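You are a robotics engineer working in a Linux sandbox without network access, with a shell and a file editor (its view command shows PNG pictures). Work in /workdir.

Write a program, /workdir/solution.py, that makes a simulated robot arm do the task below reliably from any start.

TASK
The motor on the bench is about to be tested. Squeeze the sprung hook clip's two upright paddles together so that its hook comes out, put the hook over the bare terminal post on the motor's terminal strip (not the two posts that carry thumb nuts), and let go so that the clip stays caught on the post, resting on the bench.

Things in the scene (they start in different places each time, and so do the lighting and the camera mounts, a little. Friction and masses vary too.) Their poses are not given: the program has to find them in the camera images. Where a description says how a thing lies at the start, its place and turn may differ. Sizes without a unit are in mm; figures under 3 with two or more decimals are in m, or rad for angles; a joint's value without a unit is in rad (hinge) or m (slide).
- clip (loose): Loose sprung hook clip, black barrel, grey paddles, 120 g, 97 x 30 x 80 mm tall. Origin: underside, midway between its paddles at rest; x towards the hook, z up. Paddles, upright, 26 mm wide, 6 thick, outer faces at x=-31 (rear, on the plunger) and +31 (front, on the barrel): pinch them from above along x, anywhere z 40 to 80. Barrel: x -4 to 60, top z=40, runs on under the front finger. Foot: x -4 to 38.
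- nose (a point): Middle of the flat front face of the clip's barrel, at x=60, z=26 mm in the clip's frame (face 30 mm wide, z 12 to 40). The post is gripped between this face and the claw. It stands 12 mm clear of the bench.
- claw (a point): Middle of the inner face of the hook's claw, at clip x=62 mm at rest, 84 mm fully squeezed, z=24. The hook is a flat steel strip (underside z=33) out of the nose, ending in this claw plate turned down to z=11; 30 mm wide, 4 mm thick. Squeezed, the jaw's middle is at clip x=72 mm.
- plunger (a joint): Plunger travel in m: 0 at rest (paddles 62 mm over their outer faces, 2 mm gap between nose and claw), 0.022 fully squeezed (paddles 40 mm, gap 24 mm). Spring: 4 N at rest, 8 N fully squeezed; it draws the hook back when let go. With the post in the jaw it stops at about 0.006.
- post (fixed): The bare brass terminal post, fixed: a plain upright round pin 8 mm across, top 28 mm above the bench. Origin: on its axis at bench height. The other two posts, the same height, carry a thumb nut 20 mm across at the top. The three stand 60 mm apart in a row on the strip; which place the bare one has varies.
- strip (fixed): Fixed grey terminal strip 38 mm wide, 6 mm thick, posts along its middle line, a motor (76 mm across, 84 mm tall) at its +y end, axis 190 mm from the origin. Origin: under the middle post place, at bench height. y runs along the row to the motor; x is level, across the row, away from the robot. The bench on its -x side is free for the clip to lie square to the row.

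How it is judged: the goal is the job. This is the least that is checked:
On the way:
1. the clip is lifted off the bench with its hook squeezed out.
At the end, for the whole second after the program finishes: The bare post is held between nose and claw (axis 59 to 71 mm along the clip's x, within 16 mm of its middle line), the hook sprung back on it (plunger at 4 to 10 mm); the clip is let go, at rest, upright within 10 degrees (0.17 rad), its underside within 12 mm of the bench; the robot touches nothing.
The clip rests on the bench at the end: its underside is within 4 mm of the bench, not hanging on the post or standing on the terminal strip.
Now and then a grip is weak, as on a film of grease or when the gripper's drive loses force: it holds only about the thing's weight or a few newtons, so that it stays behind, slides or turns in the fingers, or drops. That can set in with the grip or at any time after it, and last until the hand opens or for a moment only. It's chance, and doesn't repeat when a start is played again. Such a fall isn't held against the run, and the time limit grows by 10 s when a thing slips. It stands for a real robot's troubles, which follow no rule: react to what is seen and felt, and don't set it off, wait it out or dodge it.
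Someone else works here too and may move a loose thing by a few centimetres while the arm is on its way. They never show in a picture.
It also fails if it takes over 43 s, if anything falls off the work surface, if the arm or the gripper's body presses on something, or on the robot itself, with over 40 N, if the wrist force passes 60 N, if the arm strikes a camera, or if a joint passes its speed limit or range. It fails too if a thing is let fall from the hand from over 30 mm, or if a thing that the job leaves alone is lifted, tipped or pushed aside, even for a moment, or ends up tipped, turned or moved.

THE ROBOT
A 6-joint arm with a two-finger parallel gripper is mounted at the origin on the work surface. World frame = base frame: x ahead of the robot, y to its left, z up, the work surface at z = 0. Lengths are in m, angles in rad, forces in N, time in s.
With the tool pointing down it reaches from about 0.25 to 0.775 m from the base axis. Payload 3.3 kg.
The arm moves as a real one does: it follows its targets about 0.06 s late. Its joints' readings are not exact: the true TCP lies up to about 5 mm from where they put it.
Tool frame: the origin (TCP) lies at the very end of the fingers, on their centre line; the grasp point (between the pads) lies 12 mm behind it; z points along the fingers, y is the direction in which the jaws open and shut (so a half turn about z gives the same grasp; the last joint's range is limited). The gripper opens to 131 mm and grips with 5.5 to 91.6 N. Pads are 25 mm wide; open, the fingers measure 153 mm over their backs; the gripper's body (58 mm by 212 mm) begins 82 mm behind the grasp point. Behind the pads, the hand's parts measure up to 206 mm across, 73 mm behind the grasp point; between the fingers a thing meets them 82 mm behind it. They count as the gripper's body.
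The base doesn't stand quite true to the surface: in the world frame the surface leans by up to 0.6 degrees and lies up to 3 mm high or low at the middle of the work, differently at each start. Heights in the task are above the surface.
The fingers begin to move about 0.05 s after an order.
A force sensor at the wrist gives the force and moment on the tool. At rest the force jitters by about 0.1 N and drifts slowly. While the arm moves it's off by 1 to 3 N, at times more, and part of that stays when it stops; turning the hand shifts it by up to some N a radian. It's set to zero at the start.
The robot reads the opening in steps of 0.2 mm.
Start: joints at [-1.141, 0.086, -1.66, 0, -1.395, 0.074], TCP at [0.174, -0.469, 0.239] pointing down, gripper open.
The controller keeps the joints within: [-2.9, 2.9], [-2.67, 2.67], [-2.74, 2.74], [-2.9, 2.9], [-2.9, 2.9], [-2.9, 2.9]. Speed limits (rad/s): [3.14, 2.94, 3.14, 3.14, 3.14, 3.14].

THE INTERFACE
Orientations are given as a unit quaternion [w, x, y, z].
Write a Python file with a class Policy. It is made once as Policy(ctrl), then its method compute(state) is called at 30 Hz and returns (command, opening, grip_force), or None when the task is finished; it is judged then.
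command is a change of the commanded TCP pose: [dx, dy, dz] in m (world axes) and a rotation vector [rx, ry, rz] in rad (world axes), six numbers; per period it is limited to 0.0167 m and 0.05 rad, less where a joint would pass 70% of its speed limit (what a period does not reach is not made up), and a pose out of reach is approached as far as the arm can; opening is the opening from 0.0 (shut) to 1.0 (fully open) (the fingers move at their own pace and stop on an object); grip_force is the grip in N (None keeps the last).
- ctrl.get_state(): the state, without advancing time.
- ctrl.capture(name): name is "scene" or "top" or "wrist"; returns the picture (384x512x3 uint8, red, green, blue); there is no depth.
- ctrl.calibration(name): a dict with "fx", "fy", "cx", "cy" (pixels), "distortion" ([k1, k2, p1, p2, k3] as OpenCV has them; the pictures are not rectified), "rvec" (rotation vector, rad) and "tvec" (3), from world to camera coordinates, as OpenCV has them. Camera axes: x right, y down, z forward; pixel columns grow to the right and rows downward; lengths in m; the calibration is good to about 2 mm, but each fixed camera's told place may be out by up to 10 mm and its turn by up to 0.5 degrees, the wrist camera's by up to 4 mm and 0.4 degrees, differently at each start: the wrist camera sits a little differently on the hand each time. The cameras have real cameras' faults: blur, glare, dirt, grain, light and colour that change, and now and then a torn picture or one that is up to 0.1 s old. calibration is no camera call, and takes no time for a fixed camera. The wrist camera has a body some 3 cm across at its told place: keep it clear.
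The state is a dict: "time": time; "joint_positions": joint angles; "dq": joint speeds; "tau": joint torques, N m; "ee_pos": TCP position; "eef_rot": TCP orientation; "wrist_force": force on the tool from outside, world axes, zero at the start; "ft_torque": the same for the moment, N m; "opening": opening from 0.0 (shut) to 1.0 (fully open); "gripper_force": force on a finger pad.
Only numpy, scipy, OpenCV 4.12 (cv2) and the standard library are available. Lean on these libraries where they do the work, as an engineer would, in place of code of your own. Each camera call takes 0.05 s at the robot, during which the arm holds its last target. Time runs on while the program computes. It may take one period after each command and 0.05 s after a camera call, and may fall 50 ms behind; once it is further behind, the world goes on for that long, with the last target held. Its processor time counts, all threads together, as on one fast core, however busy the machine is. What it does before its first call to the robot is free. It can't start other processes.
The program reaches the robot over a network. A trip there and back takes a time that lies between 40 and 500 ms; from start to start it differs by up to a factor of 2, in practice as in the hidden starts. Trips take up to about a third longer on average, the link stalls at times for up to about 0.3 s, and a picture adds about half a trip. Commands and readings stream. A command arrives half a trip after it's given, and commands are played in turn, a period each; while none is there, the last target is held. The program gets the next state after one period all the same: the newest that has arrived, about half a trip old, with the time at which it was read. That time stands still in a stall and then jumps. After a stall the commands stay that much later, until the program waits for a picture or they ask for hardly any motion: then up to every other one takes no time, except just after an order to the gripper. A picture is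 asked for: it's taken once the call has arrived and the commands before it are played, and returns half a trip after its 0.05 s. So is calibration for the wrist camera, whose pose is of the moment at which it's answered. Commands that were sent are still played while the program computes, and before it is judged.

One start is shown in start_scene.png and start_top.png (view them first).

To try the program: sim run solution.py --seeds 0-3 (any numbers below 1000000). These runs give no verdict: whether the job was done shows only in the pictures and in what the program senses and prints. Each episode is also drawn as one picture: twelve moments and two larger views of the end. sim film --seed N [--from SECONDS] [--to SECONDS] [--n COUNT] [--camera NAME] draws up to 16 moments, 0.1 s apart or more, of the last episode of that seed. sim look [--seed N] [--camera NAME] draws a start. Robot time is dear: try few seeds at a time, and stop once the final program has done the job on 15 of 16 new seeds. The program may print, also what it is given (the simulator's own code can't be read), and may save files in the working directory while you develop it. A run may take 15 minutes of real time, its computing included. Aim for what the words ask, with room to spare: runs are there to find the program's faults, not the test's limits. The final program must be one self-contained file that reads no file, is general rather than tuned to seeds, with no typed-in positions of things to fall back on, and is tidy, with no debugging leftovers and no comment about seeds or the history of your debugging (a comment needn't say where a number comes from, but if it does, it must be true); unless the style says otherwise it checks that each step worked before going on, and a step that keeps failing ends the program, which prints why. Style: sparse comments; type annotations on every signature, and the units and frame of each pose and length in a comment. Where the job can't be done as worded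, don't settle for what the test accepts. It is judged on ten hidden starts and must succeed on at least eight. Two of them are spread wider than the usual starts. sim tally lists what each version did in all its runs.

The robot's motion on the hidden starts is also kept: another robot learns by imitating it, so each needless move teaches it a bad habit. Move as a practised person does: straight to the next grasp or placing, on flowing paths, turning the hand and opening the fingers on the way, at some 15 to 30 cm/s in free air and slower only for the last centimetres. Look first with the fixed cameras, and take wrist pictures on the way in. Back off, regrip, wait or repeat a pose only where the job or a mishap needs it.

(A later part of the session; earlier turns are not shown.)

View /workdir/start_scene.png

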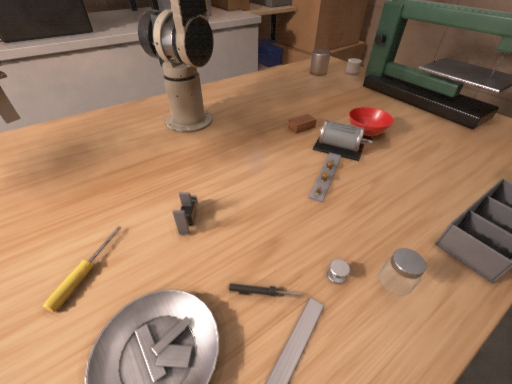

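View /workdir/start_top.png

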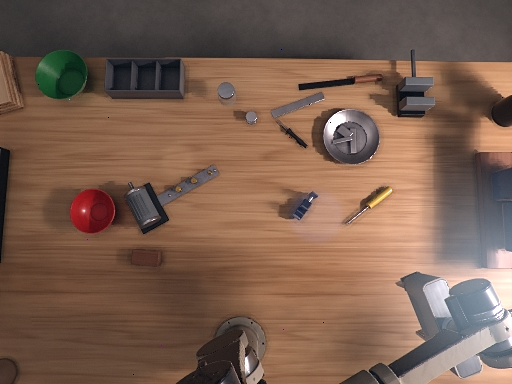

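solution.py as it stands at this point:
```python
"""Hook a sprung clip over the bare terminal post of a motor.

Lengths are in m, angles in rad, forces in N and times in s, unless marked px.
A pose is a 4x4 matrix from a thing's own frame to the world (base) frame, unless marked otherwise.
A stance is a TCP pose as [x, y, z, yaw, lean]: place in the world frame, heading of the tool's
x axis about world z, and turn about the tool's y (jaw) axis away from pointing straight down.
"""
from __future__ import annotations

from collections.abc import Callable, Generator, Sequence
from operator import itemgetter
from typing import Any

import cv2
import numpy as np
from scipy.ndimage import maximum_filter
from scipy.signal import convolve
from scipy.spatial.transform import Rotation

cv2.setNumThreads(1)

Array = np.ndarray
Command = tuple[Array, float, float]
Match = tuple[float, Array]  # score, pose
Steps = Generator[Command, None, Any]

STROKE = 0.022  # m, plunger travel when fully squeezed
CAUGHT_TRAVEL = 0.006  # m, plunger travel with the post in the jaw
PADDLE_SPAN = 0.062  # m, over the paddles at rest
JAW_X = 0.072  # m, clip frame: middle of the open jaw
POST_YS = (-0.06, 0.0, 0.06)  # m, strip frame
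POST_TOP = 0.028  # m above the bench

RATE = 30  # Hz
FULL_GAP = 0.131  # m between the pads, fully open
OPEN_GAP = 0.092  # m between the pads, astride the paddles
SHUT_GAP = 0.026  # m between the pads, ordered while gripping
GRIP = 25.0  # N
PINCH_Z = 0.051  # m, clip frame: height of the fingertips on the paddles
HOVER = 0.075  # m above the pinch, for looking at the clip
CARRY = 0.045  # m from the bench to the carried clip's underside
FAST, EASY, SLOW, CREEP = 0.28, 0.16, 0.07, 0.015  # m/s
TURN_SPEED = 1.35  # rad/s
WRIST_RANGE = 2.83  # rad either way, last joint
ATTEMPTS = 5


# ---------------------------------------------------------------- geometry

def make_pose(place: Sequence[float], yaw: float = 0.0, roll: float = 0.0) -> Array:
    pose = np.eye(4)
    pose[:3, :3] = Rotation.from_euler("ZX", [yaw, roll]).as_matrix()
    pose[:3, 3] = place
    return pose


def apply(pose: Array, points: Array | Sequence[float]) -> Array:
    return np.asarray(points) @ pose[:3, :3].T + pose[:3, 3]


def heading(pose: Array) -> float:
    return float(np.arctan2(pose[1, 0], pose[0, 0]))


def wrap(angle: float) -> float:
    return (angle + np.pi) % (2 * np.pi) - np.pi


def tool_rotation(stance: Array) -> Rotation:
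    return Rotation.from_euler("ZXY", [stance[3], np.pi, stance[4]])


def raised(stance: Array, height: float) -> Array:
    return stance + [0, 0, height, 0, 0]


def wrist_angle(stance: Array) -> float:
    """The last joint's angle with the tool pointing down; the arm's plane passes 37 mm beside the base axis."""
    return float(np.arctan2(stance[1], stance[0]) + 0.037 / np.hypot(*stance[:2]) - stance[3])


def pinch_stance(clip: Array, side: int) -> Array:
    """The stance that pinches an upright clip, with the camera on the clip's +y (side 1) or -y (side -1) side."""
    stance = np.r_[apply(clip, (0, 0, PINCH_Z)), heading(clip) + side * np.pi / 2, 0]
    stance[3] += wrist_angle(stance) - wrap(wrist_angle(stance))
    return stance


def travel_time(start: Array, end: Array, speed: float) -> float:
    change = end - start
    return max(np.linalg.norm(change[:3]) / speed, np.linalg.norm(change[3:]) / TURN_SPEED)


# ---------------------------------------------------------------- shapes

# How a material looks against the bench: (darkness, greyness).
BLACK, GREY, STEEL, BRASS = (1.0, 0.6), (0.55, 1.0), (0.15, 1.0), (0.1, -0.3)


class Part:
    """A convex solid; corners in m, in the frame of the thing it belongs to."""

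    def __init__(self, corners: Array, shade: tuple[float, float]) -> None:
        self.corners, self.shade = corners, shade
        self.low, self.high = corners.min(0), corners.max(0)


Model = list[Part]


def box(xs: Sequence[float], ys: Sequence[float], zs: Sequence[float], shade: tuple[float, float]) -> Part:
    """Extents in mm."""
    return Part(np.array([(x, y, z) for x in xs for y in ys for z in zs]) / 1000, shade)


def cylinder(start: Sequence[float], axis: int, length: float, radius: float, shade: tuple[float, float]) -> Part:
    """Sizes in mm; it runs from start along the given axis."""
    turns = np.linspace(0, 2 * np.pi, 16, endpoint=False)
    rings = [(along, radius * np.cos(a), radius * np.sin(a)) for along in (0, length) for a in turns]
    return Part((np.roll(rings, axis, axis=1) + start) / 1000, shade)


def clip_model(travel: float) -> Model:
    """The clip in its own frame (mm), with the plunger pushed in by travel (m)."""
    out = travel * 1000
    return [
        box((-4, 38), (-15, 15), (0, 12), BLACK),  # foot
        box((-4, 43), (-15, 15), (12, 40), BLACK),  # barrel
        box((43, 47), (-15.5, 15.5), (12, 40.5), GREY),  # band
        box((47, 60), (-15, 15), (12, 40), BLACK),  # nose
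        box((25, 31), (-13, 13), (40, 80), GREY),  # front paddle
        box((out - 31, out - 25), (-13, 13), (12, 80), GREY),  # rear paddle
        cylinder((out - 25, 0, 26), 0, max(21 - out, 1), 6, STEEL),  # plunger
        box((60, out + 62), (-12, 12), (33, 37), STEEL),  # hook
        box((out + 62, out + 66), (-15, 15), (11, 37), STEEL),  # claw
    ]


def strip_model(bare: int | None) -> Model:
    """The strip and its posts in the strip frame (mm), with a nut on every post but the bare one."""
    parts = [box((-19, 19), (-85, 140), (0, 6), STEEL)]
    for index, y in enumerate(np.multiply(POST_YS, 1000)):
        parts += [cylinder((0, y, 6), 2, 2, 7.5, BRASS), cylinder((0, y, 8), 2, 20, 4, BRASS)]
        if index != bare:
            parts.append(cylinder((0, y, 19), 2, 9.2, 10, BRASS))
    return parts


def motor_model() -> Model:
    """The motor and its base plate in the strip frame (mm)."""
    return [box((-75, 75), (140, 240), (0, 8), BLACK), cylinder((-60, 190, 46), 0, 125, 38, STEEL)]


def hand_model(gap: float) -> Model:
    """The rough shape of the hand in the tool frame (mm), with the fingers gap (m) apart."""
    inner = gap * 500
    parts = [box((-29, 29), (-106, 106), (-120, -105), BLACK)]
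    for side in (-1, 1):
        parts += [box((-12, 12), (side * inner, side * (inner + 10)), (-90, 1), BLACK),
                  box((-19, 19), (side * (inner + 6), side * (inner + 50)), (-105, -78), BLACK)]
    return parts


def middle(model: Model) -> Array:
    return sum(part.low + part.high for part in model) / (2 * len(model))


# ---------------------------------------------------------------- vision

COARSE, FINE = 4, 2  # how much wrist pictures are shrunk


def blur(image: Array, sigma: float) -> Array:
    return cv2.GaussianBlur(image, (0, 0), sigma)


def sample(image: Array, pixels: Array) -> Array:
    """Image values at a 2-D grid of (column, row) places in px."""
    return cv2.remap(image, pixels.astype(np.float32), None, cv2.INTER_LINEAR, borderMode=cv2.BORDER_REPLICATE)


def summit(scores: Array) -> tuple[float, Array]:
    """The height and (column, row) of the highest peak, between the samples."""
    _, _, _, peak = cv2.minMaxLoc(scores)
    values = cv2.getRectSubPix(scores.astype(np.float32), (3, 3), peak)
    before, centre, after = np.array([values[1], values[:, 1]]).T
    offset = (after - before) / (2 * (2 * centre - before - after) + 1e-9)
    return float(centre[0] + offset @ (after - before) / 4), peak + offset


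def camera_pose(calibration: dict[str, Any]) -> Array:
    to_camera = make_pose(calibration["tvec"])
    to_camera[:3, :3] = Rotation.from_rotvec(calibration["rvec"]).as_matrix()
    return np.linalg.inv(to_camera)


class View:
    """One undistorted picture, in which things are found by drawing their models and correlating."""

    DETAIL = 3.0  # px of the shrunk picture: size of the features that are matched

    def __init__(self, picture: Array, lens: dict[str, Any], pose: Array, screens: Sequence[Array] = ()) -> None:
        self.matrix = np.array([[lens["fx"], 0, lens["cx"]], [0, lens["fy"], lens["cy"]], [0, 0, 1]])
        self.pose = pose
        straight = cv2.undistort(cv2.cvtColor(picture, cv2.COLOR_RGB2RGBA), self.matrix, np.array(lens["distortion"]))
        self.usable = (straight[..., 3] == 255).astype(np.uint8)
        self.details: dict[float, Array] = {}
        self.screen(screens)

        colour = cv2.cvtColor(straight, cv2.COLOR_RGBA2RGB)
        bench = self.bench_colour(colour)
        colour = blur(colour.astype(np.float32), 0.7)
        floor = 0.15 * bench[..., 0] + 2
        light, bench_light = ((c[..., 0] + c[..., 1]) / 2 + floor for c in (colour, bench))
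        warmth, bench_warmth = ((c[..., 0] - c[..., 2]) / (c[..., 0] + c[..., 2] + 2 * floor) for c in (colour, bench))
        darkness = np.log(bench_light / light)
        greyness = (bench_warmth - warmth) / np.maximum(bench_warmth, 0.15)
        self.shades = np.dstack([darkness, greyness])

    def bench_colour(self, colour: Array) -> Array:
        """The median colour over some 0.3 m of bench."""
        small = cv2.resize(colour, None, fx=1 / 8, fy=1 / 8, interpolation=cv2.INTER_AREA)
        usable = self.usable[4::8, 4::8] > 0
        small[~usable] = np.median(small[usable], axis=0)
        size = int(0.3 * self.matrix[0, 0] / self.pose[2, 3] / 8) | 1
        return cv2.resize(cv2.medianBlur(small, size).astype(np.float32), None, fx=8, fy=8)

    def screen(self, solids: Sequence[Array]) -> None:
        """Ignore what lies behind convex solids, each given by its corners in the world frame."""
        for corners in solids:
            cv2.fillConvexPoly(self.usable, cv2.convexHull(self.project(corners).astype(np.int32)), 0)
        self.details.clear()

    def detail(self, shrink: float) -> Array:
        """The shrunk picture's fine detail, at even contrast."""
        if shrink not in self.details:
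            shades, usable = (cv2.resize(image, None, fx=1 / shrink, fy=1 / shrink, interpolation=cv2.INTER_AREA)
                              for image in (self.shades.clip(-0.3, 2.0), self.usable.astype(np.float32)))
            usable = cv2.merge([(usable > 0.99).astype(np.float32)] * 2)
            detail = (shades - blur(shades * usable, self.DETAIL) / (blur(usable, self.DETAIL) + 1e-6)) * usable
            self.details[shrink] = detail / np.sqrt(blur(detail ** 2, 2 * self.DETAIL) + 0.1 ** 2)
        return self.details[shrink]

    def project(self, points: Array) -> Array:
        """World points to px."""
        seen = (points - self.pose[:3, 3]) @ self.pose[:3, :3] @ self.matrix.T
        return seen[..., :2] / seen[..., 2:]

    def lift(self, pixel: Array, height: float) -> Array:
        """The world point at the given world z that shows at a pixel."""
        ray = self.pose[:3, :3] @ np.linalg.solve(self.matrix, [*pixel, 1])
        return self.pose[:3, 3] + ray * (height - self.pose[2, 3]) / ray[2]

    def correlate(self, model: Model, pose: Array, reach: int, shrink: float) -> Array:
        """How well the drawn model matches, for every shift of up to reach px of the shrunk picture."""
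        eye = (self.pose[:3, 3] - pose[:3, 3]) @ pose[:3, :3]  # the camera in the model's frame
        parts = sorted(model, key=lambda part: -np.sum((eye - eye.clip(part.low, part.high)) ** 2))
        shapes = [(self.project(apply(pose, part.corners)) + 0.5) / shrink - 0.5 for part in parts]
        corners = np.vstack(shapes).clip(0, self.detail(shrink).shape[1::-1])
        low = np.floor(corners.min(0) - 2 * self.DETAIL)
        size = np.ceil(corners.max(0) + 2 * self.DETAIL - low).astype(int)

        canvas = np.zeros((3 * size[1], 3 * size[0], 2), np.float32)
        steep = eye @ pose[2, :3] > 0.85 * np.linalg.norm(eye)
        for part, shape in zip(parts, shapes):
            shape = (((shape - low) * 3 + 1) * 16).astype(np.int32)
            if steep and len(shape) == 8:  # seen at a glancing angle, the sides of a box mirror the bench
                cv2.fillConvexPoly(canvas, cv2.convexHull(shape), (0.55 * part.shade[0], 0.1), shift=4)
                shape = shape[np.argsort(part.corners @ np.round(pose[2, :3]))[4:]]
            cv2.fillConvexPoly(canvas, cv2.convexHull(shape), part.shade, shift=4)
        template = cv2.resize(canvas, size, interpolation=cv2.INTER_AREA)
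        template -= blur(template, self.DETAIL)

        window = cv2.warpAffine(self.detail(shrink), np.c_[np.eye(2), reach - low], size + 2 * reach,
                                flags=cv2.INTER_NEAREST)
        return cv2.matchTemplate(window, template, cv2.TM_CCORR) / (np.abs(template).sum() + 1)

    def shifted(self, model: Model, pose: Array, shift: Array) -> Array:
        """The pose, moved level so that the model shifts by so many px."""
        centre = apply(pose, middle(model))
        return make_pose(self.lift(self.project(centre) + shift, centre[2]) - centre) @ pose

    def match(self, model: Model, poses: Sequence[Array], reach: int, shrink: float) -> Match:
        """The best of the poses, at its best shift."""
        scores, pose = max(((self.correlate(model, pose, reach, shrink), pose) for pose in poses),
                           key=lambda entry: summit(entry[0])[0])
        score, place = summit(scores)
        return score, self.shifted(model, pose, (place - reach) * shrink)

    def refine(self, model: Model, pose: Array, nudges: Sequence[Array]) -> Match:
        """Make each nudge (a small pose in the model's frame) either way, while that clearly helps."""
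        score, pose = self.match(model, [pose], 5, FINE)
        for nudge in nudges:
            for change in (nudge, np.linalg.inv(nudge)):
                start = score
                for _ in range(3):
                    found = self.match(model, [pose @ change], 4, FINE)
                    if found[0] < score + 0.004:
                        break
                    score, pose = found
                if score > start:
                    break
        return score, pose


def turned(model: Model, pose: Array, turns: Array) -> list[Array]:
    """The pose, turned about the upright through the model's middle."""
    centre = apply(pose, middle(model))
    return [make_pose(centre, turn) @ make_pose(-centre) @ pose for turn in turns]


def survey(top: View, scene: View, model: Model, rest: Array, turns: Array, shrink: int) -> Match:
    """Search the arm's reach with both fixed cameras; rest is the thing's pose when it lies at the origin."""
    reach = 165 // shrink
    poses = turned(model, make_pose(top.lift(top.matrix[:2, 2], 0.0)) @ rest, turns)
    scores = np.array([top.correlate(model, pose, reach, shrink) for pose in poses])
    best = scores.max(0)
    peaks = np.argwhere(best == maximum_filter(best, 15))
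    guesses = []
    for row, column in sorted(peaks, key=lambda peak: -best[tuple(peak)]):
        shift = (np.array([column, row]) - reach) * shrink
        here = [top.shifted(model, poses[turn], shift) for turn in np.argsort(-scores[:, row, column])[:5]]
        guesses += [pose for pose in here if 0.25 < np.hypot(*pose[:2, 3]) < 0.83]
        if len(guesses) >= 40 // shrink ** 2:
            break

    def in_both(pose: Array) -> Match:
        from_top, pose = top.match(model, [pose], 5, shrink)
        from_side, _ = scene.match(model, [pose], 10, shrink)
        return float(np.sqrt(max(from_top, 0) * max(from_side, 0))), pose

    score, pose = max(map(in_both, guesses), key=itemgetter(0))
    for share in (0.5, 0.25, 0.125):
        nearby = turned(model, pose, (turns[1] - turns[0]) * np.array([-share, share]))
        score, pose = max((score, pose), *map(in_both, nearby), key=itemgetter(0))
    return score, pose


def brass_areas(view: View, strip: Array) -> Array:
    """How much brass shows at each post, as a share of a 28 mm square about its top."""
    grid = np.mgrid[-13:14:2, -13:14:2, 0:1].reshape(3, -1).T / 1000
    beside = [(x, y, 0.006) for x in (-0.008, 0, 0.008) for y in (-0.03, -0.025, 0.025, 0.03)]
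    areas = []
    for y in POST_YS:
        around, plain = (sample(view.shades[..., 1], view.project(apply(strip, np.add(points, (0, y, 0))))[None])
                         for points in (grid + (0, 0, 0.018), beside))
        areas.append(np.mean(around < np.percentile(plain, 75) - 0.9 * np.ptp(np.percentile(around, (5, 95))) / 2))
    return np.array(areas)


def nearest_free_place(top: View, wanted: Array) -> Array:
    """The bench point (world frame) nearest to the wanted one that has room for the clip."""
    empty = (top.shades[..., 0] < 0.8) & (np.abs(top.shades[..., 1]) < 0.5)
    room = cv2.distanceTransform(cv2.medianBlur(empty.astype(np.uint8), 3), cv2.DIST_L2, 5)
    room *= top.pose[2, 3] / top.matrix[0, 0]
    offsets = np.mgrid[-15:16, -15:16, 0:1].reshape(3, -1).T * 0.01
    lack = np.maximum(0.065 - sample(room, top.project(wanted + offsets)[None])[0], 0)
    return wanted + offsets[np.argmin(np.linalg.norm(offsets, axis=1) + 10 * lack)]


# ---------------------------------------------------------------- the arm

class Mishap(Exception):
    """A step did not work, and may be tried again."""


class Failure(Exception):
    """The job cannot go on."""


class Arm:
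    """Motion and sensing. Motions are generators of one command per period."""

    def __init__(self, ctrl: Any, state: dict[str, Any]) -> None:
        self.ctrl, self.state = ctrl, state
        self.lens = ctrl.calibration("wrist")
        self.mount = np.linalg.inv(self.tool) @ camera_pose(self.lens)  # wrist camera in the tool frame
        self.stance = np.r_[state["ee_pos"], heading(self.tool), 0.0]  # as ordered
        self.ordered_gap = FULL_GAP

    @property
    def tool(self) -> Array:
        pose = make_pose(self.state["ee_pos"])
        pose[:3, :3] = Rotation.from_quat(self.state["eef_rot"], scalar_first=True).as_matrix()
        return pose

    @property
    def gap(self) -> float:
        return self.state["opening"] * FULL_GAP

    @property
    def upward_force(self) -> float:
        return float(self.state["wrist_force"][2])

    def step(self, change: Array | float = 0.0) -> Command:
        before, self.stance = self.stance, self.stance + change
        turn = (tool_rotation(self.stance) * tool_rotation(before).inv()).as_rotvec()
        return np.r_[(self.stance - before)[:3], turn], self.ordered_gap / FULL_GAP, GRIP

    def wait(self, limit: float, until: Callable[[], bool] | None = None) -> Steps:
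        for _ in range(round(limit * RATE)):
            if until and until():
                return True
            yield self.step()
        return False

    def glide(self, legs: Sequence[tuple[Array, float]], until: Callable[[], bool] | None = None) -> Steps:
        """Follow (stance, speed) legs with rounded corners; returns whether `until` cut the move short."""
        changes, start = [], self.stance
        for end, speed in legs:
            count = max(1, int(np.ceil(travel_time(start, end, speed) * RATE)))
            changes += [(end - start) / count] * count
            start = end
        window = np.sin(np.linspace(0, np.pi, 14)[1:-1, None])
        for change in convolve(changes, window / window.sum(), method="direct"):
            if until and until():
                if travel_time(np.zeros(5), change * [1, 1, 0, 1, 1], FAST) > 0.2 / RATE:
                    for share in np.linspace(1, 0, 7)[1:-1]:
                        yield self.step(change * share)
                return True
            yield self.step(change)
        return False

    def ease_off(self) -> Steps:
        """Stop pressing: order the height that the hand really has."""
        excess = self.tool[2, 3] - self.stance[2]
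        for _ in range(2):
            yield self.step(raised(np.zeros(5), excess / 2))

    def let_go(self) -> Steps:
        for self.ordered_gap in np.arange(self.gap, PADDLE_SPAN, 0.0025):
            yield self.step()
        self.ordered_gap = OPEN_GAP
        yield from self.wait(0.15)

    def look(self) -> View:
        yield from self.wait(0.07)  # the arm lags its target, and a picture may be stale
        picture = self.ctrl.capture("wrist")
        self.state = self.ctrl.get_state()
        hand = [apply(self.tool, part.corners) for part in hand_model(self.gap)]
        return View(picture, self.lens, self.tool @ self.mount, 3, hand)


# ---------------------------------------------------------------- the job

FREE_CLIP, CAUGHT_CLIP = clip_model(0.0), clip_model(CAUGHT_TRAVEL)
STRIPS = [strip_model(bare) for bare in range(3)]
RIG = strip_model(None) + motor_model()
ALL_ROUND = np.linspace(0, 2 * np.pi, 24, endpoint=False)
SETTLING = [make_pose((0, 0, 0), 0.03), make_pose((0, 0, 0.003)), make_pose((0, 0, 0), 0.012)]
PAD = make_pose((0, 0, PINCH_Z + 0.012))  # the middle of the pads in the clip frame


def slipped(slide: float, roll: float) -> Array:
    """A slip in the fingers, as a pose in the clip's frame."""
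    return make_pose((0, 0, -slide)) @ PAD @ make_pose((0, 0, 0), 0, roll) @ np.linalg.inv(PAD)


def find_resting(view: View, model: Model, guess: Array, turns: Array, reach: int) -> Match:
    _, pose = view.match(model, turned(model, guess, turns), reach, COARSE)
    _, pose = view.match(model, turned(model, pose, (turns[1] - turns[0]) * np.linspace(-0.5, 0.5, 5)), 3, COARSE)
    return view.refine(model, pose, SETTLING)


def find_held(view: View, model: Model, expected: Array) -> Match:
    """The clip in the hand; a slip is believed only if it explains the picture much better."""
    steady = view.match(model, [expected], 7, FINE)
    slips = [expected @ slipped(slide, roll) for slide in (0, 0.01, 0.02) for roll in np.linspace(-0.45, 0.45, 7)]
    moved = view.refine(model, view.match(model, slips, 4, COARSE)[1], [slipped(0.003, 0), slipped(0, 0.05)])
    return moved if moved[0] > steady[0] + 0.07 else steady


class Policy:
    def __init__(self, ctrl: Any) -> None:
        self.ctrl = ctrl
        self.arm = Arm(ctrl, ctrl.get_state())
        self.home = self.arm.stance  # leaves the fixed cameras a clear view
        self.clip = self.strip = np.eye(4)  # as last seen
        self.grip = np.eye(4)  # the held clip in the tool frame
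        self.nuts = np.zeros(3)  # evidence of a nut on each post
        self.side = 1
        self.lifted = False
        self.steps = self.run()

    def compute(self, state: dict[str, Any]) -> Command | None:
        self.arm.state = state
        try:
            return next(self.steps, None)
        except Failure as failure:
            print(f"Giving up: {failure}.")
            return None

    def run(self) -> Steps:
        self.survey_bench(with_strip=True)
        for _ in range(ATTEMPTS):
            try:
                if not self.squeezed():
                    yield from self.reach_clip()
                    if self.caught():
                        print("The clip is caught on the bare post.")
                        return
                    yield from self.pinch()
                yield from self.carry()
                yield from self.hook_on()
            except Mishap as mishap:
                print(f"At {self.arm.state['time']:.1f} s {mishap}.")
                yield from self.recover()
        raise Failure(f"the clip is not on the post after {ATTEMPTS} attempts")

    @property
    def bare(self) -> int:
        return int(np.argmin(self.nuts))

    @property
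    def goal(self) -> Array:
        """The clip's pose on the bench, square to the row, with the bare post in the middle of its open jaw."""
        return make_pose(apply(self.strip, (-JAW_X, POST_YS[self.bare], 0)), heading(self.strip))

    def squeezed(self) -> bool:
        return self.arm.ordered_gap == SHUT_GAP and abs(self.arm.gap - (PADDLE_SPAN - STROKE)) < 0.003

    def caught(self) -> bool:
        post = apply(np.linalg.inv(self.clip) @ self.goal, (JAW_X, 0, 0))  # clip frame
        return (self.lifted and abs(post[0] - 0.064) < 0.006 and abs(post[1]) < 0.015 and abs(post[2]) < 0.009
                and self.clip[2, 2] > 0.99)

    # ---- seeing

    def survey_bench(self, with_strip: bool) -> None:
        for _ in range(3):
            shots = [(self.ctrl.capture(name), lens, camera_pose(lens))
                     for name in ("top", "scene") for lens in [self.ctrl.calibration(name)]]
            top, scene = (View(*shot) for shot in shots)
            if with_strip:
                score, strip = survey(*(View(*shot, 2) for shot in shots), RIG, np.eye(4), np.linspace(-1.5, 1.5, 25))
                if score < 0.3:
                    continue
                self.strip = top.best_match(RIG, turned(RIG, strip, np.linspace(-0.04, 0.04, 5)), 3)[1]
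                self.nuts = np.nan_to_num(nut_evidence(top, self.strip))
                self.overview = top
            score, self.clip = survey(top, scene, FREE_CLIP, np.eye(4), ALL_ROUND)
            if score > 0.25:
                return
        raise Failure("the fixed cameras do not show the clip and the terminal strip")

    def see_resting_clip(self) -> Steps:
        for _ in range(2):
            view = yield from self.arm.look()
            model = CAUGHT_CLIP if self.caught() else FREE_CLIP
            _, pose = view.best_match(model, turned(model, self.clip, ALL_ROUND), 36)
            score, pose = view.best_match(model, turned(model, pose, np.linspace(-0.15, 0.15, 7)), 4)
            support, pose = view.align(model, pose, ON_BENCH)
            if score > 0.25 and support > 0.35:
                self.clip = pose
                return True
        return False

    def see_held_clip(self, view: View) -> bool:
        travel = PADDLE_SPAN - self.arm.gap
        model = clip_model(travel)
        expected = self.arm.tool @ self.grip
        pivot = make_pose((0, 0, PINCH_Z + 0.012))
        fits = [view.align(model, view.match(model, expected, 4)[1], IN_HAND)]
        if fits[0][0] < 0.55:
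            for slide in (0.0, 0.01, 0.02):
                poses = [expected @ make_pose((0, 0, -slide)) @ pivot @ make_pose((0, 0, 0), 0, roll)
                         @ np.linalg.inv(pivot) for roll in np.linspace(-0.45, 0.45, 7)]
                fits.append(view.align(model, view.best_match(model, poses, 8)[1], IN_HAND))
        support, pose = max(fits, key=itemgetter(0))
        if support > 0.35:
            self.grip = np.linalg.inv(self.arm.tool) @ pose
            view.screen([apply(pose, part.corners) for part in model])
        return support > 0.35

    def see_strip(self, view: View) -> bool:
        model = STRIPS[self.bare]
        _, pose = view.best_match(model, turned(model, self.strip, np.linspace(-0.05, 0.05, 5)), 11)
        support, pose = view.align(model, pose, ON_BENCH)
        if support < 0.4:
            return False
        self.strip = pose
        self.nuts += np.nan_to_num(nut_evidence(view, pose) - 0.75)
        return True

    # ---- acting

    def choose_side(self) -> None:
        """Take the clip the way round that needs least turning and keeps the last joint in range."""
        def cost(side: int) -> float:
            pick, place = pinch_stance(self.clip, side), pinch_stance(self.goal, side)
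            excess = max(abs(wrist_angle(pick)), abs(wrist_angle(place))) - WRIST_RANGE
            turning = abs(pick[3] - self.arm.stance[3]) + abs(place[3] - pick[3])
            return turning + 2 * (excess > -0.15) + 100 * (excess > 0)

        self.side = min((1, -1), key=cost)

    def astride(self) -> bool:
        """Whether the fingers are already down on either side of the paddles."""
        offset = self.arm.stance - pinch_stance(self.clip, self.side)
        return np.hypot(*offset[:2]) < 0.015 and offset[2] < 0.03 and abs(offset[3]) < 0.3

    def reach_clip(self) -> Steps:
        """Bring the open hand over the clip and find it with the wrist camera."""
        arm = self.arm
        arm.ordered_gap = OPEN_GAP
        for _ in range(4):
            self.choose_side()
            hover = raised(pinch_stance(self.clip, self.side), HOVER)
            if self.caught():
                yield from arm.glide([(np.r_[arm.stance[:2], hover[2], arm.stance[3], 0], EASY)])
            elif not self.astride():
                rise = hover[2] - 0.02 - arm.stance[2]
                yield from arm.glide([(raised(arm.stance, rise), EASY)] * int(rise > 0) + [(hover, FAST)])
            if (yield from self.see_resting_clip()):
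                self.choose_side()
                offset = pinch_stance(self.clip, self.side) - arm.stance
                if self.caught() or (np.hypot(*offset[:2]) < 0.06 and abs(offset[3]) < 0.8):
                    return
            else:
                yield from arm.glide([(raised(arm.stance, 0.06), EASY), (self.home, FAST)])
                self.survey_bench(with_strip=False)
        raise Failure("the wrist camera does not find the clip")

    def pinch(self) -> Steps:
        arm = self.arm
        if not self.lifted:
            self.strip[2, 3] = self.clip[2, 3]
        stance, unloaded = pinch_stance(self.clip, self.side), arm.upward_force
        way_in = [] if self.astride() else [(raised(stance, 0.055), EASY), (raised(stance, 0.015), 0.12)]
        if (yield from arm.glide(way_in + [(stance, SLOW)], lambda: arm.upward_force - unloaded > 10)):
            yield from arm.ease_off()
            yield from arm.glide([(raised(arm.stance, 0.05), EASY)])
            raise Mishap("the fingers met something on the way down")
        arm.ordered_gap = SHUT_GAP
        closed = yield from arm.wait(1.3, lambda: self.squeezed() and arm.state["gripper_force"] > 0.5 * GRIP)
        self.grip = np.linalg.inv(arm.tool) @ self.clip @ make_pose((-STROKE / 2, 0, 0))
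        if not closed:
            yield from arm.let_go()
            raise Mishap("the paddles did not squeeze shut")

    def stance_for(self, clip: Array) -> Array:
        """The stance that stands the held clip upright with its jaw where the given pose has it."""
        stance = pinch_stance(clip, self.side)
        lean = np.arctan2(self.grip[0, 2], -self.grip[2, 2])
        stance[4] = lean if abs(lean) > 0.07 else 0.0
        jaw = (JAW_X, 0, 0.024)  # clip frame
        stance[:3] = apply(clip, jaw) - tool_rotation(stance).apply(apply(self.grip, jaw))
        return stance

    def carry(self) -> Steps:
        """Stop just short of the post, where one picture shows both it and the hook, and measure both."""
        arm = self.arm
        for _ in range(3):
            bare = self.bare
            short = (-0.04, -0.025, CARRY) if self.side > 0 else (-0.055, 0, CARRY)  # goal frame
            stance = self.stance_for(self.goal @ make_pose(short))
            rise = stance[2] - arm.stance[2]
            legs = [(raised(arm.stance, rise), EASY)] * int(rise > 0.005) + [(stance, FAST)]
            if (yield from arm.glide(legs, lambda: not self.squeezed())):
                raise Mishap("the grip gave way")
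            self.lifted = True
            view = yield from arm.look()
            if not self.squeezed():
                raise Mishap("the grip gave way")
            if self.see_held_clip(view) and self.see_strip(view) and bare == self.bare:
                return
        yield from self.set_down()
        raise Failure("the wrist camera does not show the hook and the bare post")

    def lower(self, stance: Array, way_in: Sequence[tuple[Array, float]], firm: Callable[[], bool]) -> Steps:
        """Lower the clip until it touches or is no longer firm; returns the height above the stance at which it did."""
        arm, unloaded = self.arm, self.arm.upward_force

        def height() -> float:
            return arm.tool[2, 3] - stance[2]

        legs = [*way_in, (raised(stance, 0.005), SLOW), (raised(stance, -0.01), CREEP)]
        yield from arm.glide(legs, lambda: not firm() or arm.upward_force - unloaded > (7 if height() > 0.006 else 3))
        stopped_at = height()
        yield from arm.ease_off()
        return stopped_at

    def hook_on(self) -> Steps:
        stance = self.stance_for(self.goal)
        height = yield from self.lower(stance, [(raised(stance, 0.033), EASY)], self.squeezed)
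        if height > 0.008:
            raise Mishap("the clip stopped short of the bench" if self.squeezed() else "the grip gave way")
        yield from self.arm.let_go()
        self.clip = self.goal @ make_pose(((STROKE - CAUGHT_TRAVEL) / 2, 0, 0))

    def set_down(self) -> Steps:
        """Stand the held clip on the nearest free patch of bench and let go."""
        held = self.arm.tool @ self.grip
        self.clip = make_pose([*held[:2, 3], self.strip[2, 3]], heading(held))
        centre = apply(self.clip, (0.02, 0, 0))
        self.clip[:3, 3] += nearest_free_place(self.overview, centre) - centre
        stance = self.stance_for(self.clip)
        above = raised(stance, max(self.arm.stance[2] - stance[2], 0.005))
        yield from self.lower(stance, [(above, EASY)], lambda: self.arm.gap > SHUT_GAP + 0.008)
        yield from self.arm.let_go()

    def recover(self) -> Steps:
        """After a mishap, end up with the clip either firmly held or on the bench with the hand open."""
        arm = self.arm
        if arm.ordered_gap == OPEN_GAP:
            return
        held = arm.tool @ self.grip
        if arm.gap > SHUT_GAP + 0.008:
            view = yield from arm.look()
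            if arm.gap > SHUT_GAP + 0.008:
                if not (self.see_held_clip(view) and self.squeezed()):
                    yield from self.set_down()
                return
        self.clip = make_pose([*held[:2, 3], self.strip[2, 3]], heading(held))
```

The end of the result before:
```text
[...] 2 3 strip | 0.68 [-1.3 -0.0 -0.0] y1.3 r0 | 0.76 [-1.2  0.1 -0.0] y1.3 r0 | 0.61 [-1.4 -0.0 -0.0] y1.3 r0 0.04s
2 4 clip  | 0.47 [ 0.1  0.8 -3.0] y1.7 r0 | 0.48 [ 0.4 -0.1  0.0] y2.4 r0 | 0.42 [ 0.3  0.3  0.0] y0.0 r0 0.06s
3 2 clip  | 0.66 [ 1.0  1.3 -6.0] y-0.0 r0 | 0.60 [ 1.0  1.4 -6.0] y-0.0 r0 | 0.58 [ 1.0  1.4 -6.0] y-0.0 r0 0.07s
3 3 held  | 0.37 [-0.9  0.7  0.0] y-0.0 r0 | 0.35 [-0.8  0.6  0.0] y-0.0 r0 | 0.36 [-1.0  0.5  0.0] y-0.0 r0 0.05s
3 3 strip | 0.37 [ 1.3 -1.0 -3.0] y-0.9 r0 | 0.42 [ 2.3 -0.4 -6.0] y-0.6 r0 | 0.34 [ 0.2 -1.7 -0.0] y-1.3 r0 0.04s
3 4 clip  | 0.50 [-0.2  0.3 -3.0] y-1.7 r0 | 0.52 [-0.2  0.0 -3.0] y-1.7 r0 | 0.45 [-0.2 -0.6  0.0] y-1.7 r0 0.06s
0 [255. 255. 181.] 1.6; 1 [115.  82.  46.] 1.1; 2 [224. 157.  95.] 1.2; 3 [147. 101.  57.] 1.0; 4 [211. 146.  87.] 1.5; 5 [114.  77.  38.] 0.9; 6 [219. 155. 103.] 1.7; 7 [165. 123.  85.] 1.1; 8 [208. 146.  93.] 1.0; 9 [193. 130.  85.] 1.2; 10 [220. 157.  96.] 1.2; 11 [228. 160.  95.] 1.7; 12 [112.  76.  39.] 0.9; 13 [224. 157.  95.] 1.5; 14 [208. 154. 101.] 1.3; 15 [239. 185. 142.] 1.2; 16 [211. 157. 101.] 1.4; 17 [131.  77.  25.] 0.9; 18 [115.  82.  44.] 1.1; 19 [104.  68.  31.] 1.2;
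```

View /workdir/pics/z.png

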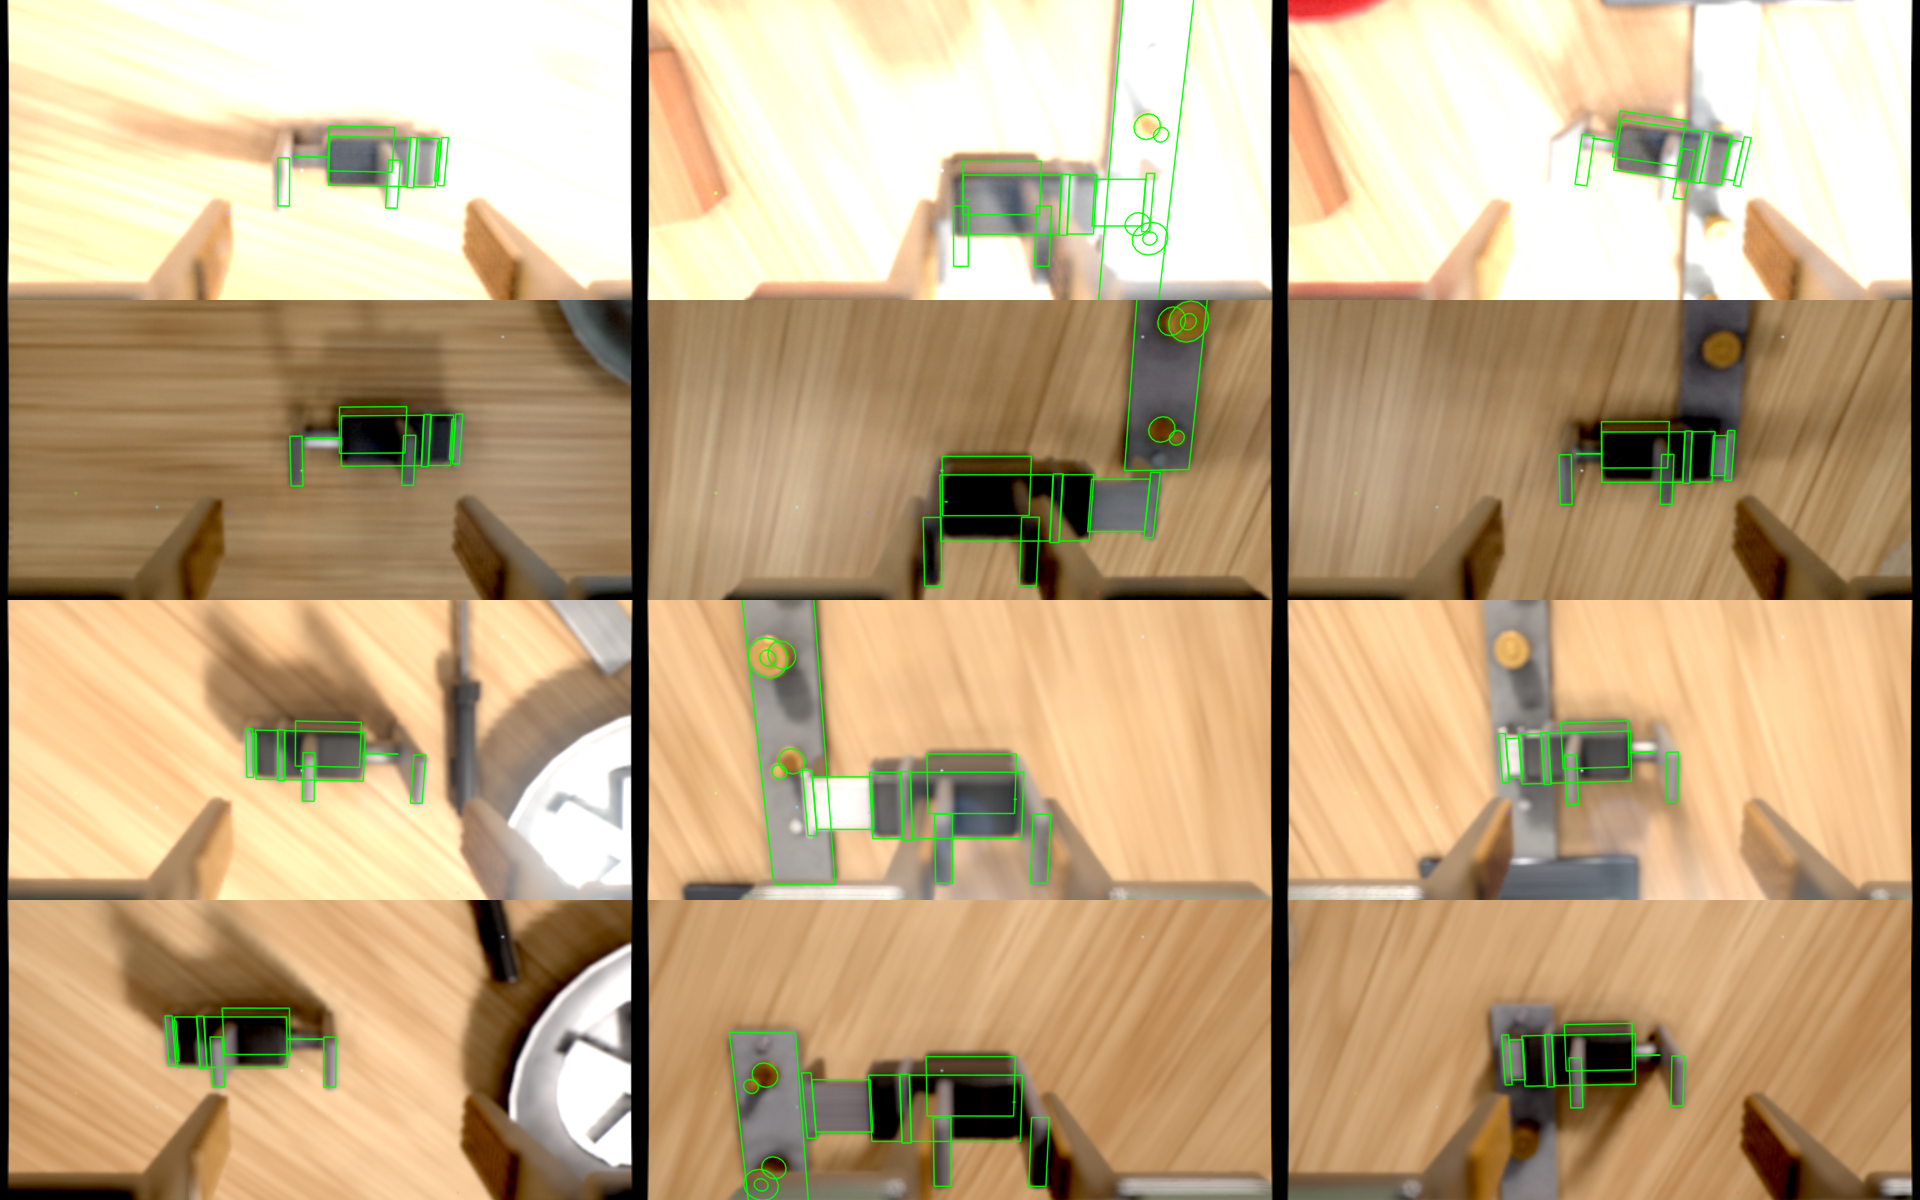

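```bash
cd /workdir; cat > dev/ed.py <<'E'
s=open('solution.py').read()
def rep(a,b):
    global s
    assert s.count(a)==1,(s.count(a),a)
    s=s.replace(a,b)
def cut(a,b,new):
    global s
    i=s.index(a);j=s.index(b,i) if b else len(s);s=s[:i]+new+s[j:]
def save(): open('solution.py','w').write(s)
E
python3 - <<'E'
exec(open('dev/ed.py').read())
cut('# How a material looks','\n\nclass Part','''BLACK, GREY, STEEL, BRASS = 1, 3, 5, 7  # materials; the next number stands for the sides of a box
# How they look against the bench, as (darkness, greyness). From above, the sides mirror the bench.
SHADES = np.float32([(0, 0), *np.repeat([(1.0, 0.6), (0.45, 1.0), (0.15, 1.0), (0.1, -0.3)], 2, axis=0)])
SHADES_FROM_ABOVE = SHADES * np.float32([(0.55, 0.1), (1, 1)] * 5)[:9]
''')
s=s.replace('shade: tuple[float, float]','material: int').replace('self.corners, self.shade = corners, shade','self.corners, self.material = corners, material').replace('/ 1000, shade)','/ 1000, material)')
cut('    def correlate(','def turned','''    def draw(self, model: Model, pose: Array, shrink: int) -> tuple[list[int], Array, Array]:
        """The model's materials, a layer of fine detail for each, and the layers' corner in the shrunk picture (px)."""
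        eye = (self.pose[:3, 3] - pose[:3, 3]) @ pose[:3, :3]  # the camera in the model's frame
        parts = sorted(model, key=lambda part: -np.sum((eye - eye.clip(part.low, part.high)) ** 2))
        shapes = [(self.project(apply(pose, part.corners)) + 0.5) / shrink - 0.5 for part in parts]
        corners = np.vstack(shapes).clip(0, self.detail(shrink).shape[1::-1])
        low = np.floor(corners.min(0) - 2 * self.DETAIL)
        size = np.ceil(corners.max(0) + 2 * self.DETAIL - low).astype(int)

        canvas, materials = np.zeros(4 * size[::-1], np.uint8), set()
        for part, shape in zip(parts, shapes):
            shape = (((shape - low) * 4 + 1.5) * 16).astype(np.int32)
            faces = [(shape, part.material)]
            if len(shape) == 8:
                upper = np.argsort(part.corners @ np.round(pose[2, :3]))[4:]
                faces = [(shape, part.material + 1), (shape[upper], part.material)]
            for points, material in faces:
                cv2.fillConvexPoly(canvas, cv2.convexHull(points), material, shift=4)
                materials.add(material)
        layers = [cv2.resize(cv2.inRange(canvas, material, material), size, interpolation=cv2.INTER_AREA)
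                  / np.float32(255) for material in sorted(materials)]
        return sorted(materials), np.dstack([layer - blur(layer, self.DETAIL) for layer in layers]), low

    def window(self, low: Array, layers: Array, reach: int, shrink: int) -> Array:
        size = np.add(layers.shape[1::-1], 2 * reach)
        return cv2.warpAffine(self.detail(shrink), np.c_[np.eye(2), reach - low], size, flags=cv2.INTER_NEAREST)

    def correlate(self, model: Model, pose: Array, reach: int, shrink: int) -> Array:
        """How well the model matches in its usual shades (0 to 1), for every shift of up to reach shrunk px."""
        materials, layers, low = self.draw(model, pose, shrink)
        sight = self.pose[:3, 3] - pose[:3, 3]
        template = layers @ (SHADES_FROM_ABOVE if sight[2] > 0.85 * np.linalg.norm(sight) else SHADES)[materials]
        window = self.window(low, layers, reach, shrink)[..., :2]
        return cv2.matchTemplate(window, template, cv2.TM_CCORR) / (np.abs(template).sum() + 1)

    def explain(self, model: Model, pose: Array, reach: int, shrink: int) -> Array:
        """Like correlate, but how much detail the model accounts for when each material may have any shade."""
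        _, layers, low = self.draw(model, pose, shrink)
        seen = (layers * self.window(low, layers, 0, shrink)[..., 2:]).reshape(-1, layers.shape[2])
        whitening = np.linalg.inv(np.linalg.cholesky(seen.T @ seen + 0.5 * np.eye(layers.shape[2], dtype=np.float32)))
        basis = cv2.split((seen @ whitening.T).reshape(layers.shape))
        channels = cv2.split(self.window(low, layers, reach, shrink))[:2]
        return sum(cv2.matchTemplate(channel, layer, cv2.TM_CCORR) ** 2 for channel in channels for layer in basis)

    def shifted(self, model: Model, pose: Array, shift: Array) -> Array:
        """The pose, moved level so that the model shifts by so many px."""
        centre = apply(pose, middle(model))
        return make_pose(self.lift(self.project(centre) + shift, centre[2]) - centre) @ pose

    def match(self, model: Model, poses: Sequence[Array], reach: int, shrink: int, any_shade: bool = False) -> Match:
        """The best of the poses, at its best shift."""
        measure = self.explain if any_shade else self.correlate
        score, place, pose = max(((*summit(measure(model, pose, reach, shrink)), pose) for pose in poses),
                                 key=itemgetter(0))
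        return score, self.shifted(model, pose, (place - reach) * shrink)

    def refine(self, model: Model, pose: Array, nudges: Sequence[Array]) -> Match:
        """Make each nudge (a small pose in the model's frame) either way, while that clearly helps."""
        _, pose = self.match(model, [pose], 7, FINE, any_shade=True)
        score, pose = self.match(model, [pose], 2, FINE, any_shade=True)
        for nudge in nudges:
            for change in (nudge, np.linalg.inv(nudge)):
                start = score
                for _ in range(3):
                    found = self.match(model, [pose @ change], 4, FINE, any_shade=True)
                    if found[0] <= score * 1.007:
                        break
                    score, pose = found
                if score > start:
                    break
        return score, pose


''')
rep('''            self.details[shrink] = detail / np.sqrt(blur(detail ** 2, 2 * self.DETAIL) + 0.1 ** 2)
''','''            detail /= np.sqrt(blur(detail ** 2, 2 * self.DETAIL) + 0.1 ** 2)
            self.details[shrink] = np.dstack([detail, usable[..., 0]])
''')
rep("The shrunk picture's fine detail, at even contrast.","The shrunk picture's fine detail in darkness and greyness, at even contrast, and where it is usable.")
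s=s.replace('shrink: float','shrink: int').replace('dict[float, Array]','dict[int, Array]')
cut('    steady = view.match','\n\nclass Policy','''    steady = view.refine(model, expected, [])
    slips = [expected @ slipped(slide, roll) for slide in (0, 0.01, 0.02) for roll in np.linspace(-0.45, 0.45, 7)]
    _, pose = view.match(model, slips, 3, COARSE, any_shade=True)
    moved = view.refine(model, pose, [slipped(0.003, 0), slipped(0, 0.05)])
    global RATIO; RATIO=moved[0]/steady[0],(np.linalg.inv(expected)@moved[1])[2,3]*1e3
    return moved if moved[0] > 1.25 * steady[0] else steady
''')
save()
E
sed -i "s/| %.2f %s y/| %.0f %s y/; s/^            if k==0:/            if f[1]=='held': import solution; line+=' R%.2f %.0f'%solution.RATIO\n            if k==0:/" dev/t3.py
OMP_NUM_THREADS=1 python3 dev/t3.py 0 1 2 3
```

View /workdir/pics/z.png

```text
0 2 clip  | 706 [ 0.8 -3.2 -9.0] y4.4 r0 | 706 [ 0.8 -3.2 -9.0] y4.4 r0 | 567 [ 0.8 -3.1 -9.0] y4.4 r0 0.13s
0 3 held  | 999 [ 1.1 -1.1 -0.0] y0.0 r0 R1.03 6 | 999 [ 1.1 -1.1 -0.0] y0.0 r0 R1.03 6 | 733 [ 1.0 -0.8  0.0] y0.0 r0 R1.06 9 0.20s
0 3 strip | 1045 [-2.1  3.1  6.0] y0.0 r0 | 1045 [-2.1  3.1  6.0] y0.0 r0 | 801 [-2.0  5.9  6.0] y0.0 r0 0.09s
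0 4 clip  | 446 [ 3.9 -3.7  0.0] y3.4 r0 | 446 [ 3.9 -3.7  0.0] y3.4 r0 | 384 [ 3.8 -3.6  0.0] y3.4 r0 0.13s
1 2 clip  | 1589 [ 1.8 -0.6 -6.0] y-1.0 r0 | 1475 [ 1.7  0.1 -6.0] y-2.4 r0 | 1228 [ 1.7 -0.4 -6.0] y-1.0 r0 0.14s
1 3 held  | 1886 [-3.2 -0.6  0.0] y-0.0 r0 R1.01 -4 | 1414 [-3.5 -0.7  0.0] y-0.0 r0 R1.02 -23 | 1625 [-3.4 -0.3  0.0] y-0.0 r0 R0.96 -4 0.20s
1 3 strip | 2323 [-1.4 -0.3 -0.0] y0.9 r0 | 2623 [-1.5 -0.1 -0.0] y0.9 r0 | 1833 [-1.4 -0.3 -0.0] y0.9 r0 0.07s
1 4 clip  | 1393 [ 1.4  0.7 -6.0] y-2.4 r0 | 1427 [ 1.2  0.6 -6.0] y-2.0 r0 | 1129 [ 1.5  0.7 -6.0] y-2.0 r0 0.14s
2 2 clip  | 1398 [-0.6  2.3 -9.0] y2.4 r0 | 1555 [-0.7  1.8 -6.0] y2.4 r0 | 1118 [-0.7  2.4 -9.0] y1.7 r0 0.14s
2 3 held  | 1419 [-1.3 -0.4  0.0] y0.0 r0 R1.07 -10 | 1835 [-1.1 -0.6  0.0] y0.0 r0 R1.01 0 | 1140 [-1.4 -0.4  0.0] y0.0 r0 R1.06 -4 0.21s
2 3 strip | 2845 [-1.1 -0.2 -0.0] y1.3 r0 | 3599 [-1.0 -0.1 -0.0] y1.3 r0 | 2273 [-1.2 -0.2 -0.0] y1.3 r0 0.08s
2 4 clip  | 1153 [-0.0  1.3 -6.0] y0.7 r0 | 1390 [ 0.0  0.4 -3.0] y0.3 r0 | 920 [-0.1  1.5 -6.0] y0.0 r0 0.13s
3 2 clip  | 1653 [ 1.1  1.3 -6.0] y-0.0 r0 | 1414 [ 1.1  1.3 -6.0] y-0.0 r0 | 1305 [ 1.2  1.1 -6.0] y-0.0 r0 0.13s
3 3 held  | 1434 [-0.6  0.9  0.0] y-0.0 r0 R1.13 -6 | 1778 [-0.5  1.1  0.0] y-0.0 r0 R1.09 -3 | 1395 [-0.7  0.7  0.0] y-0.0 r0 R1.01 0 0.20s
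3 3 strip | 982 [-0.7 -2.3 -0.0] y-0.4 r0 | 1261 [-1.1 -2.3 -0.0] y0.0 r0 | 807 [ 0.5 -1.4 -3.0] y0.0 r0 0.07s
3 4 clip  | 1305 [-0.2 -0.1 -3.0] y-1.7 r0 | 1670 [-0.2  0.1 -3.0] y-1.7 r0 | 1118 [-0.2  0.2 -3.0] y-1.7 r0 0.13s
```

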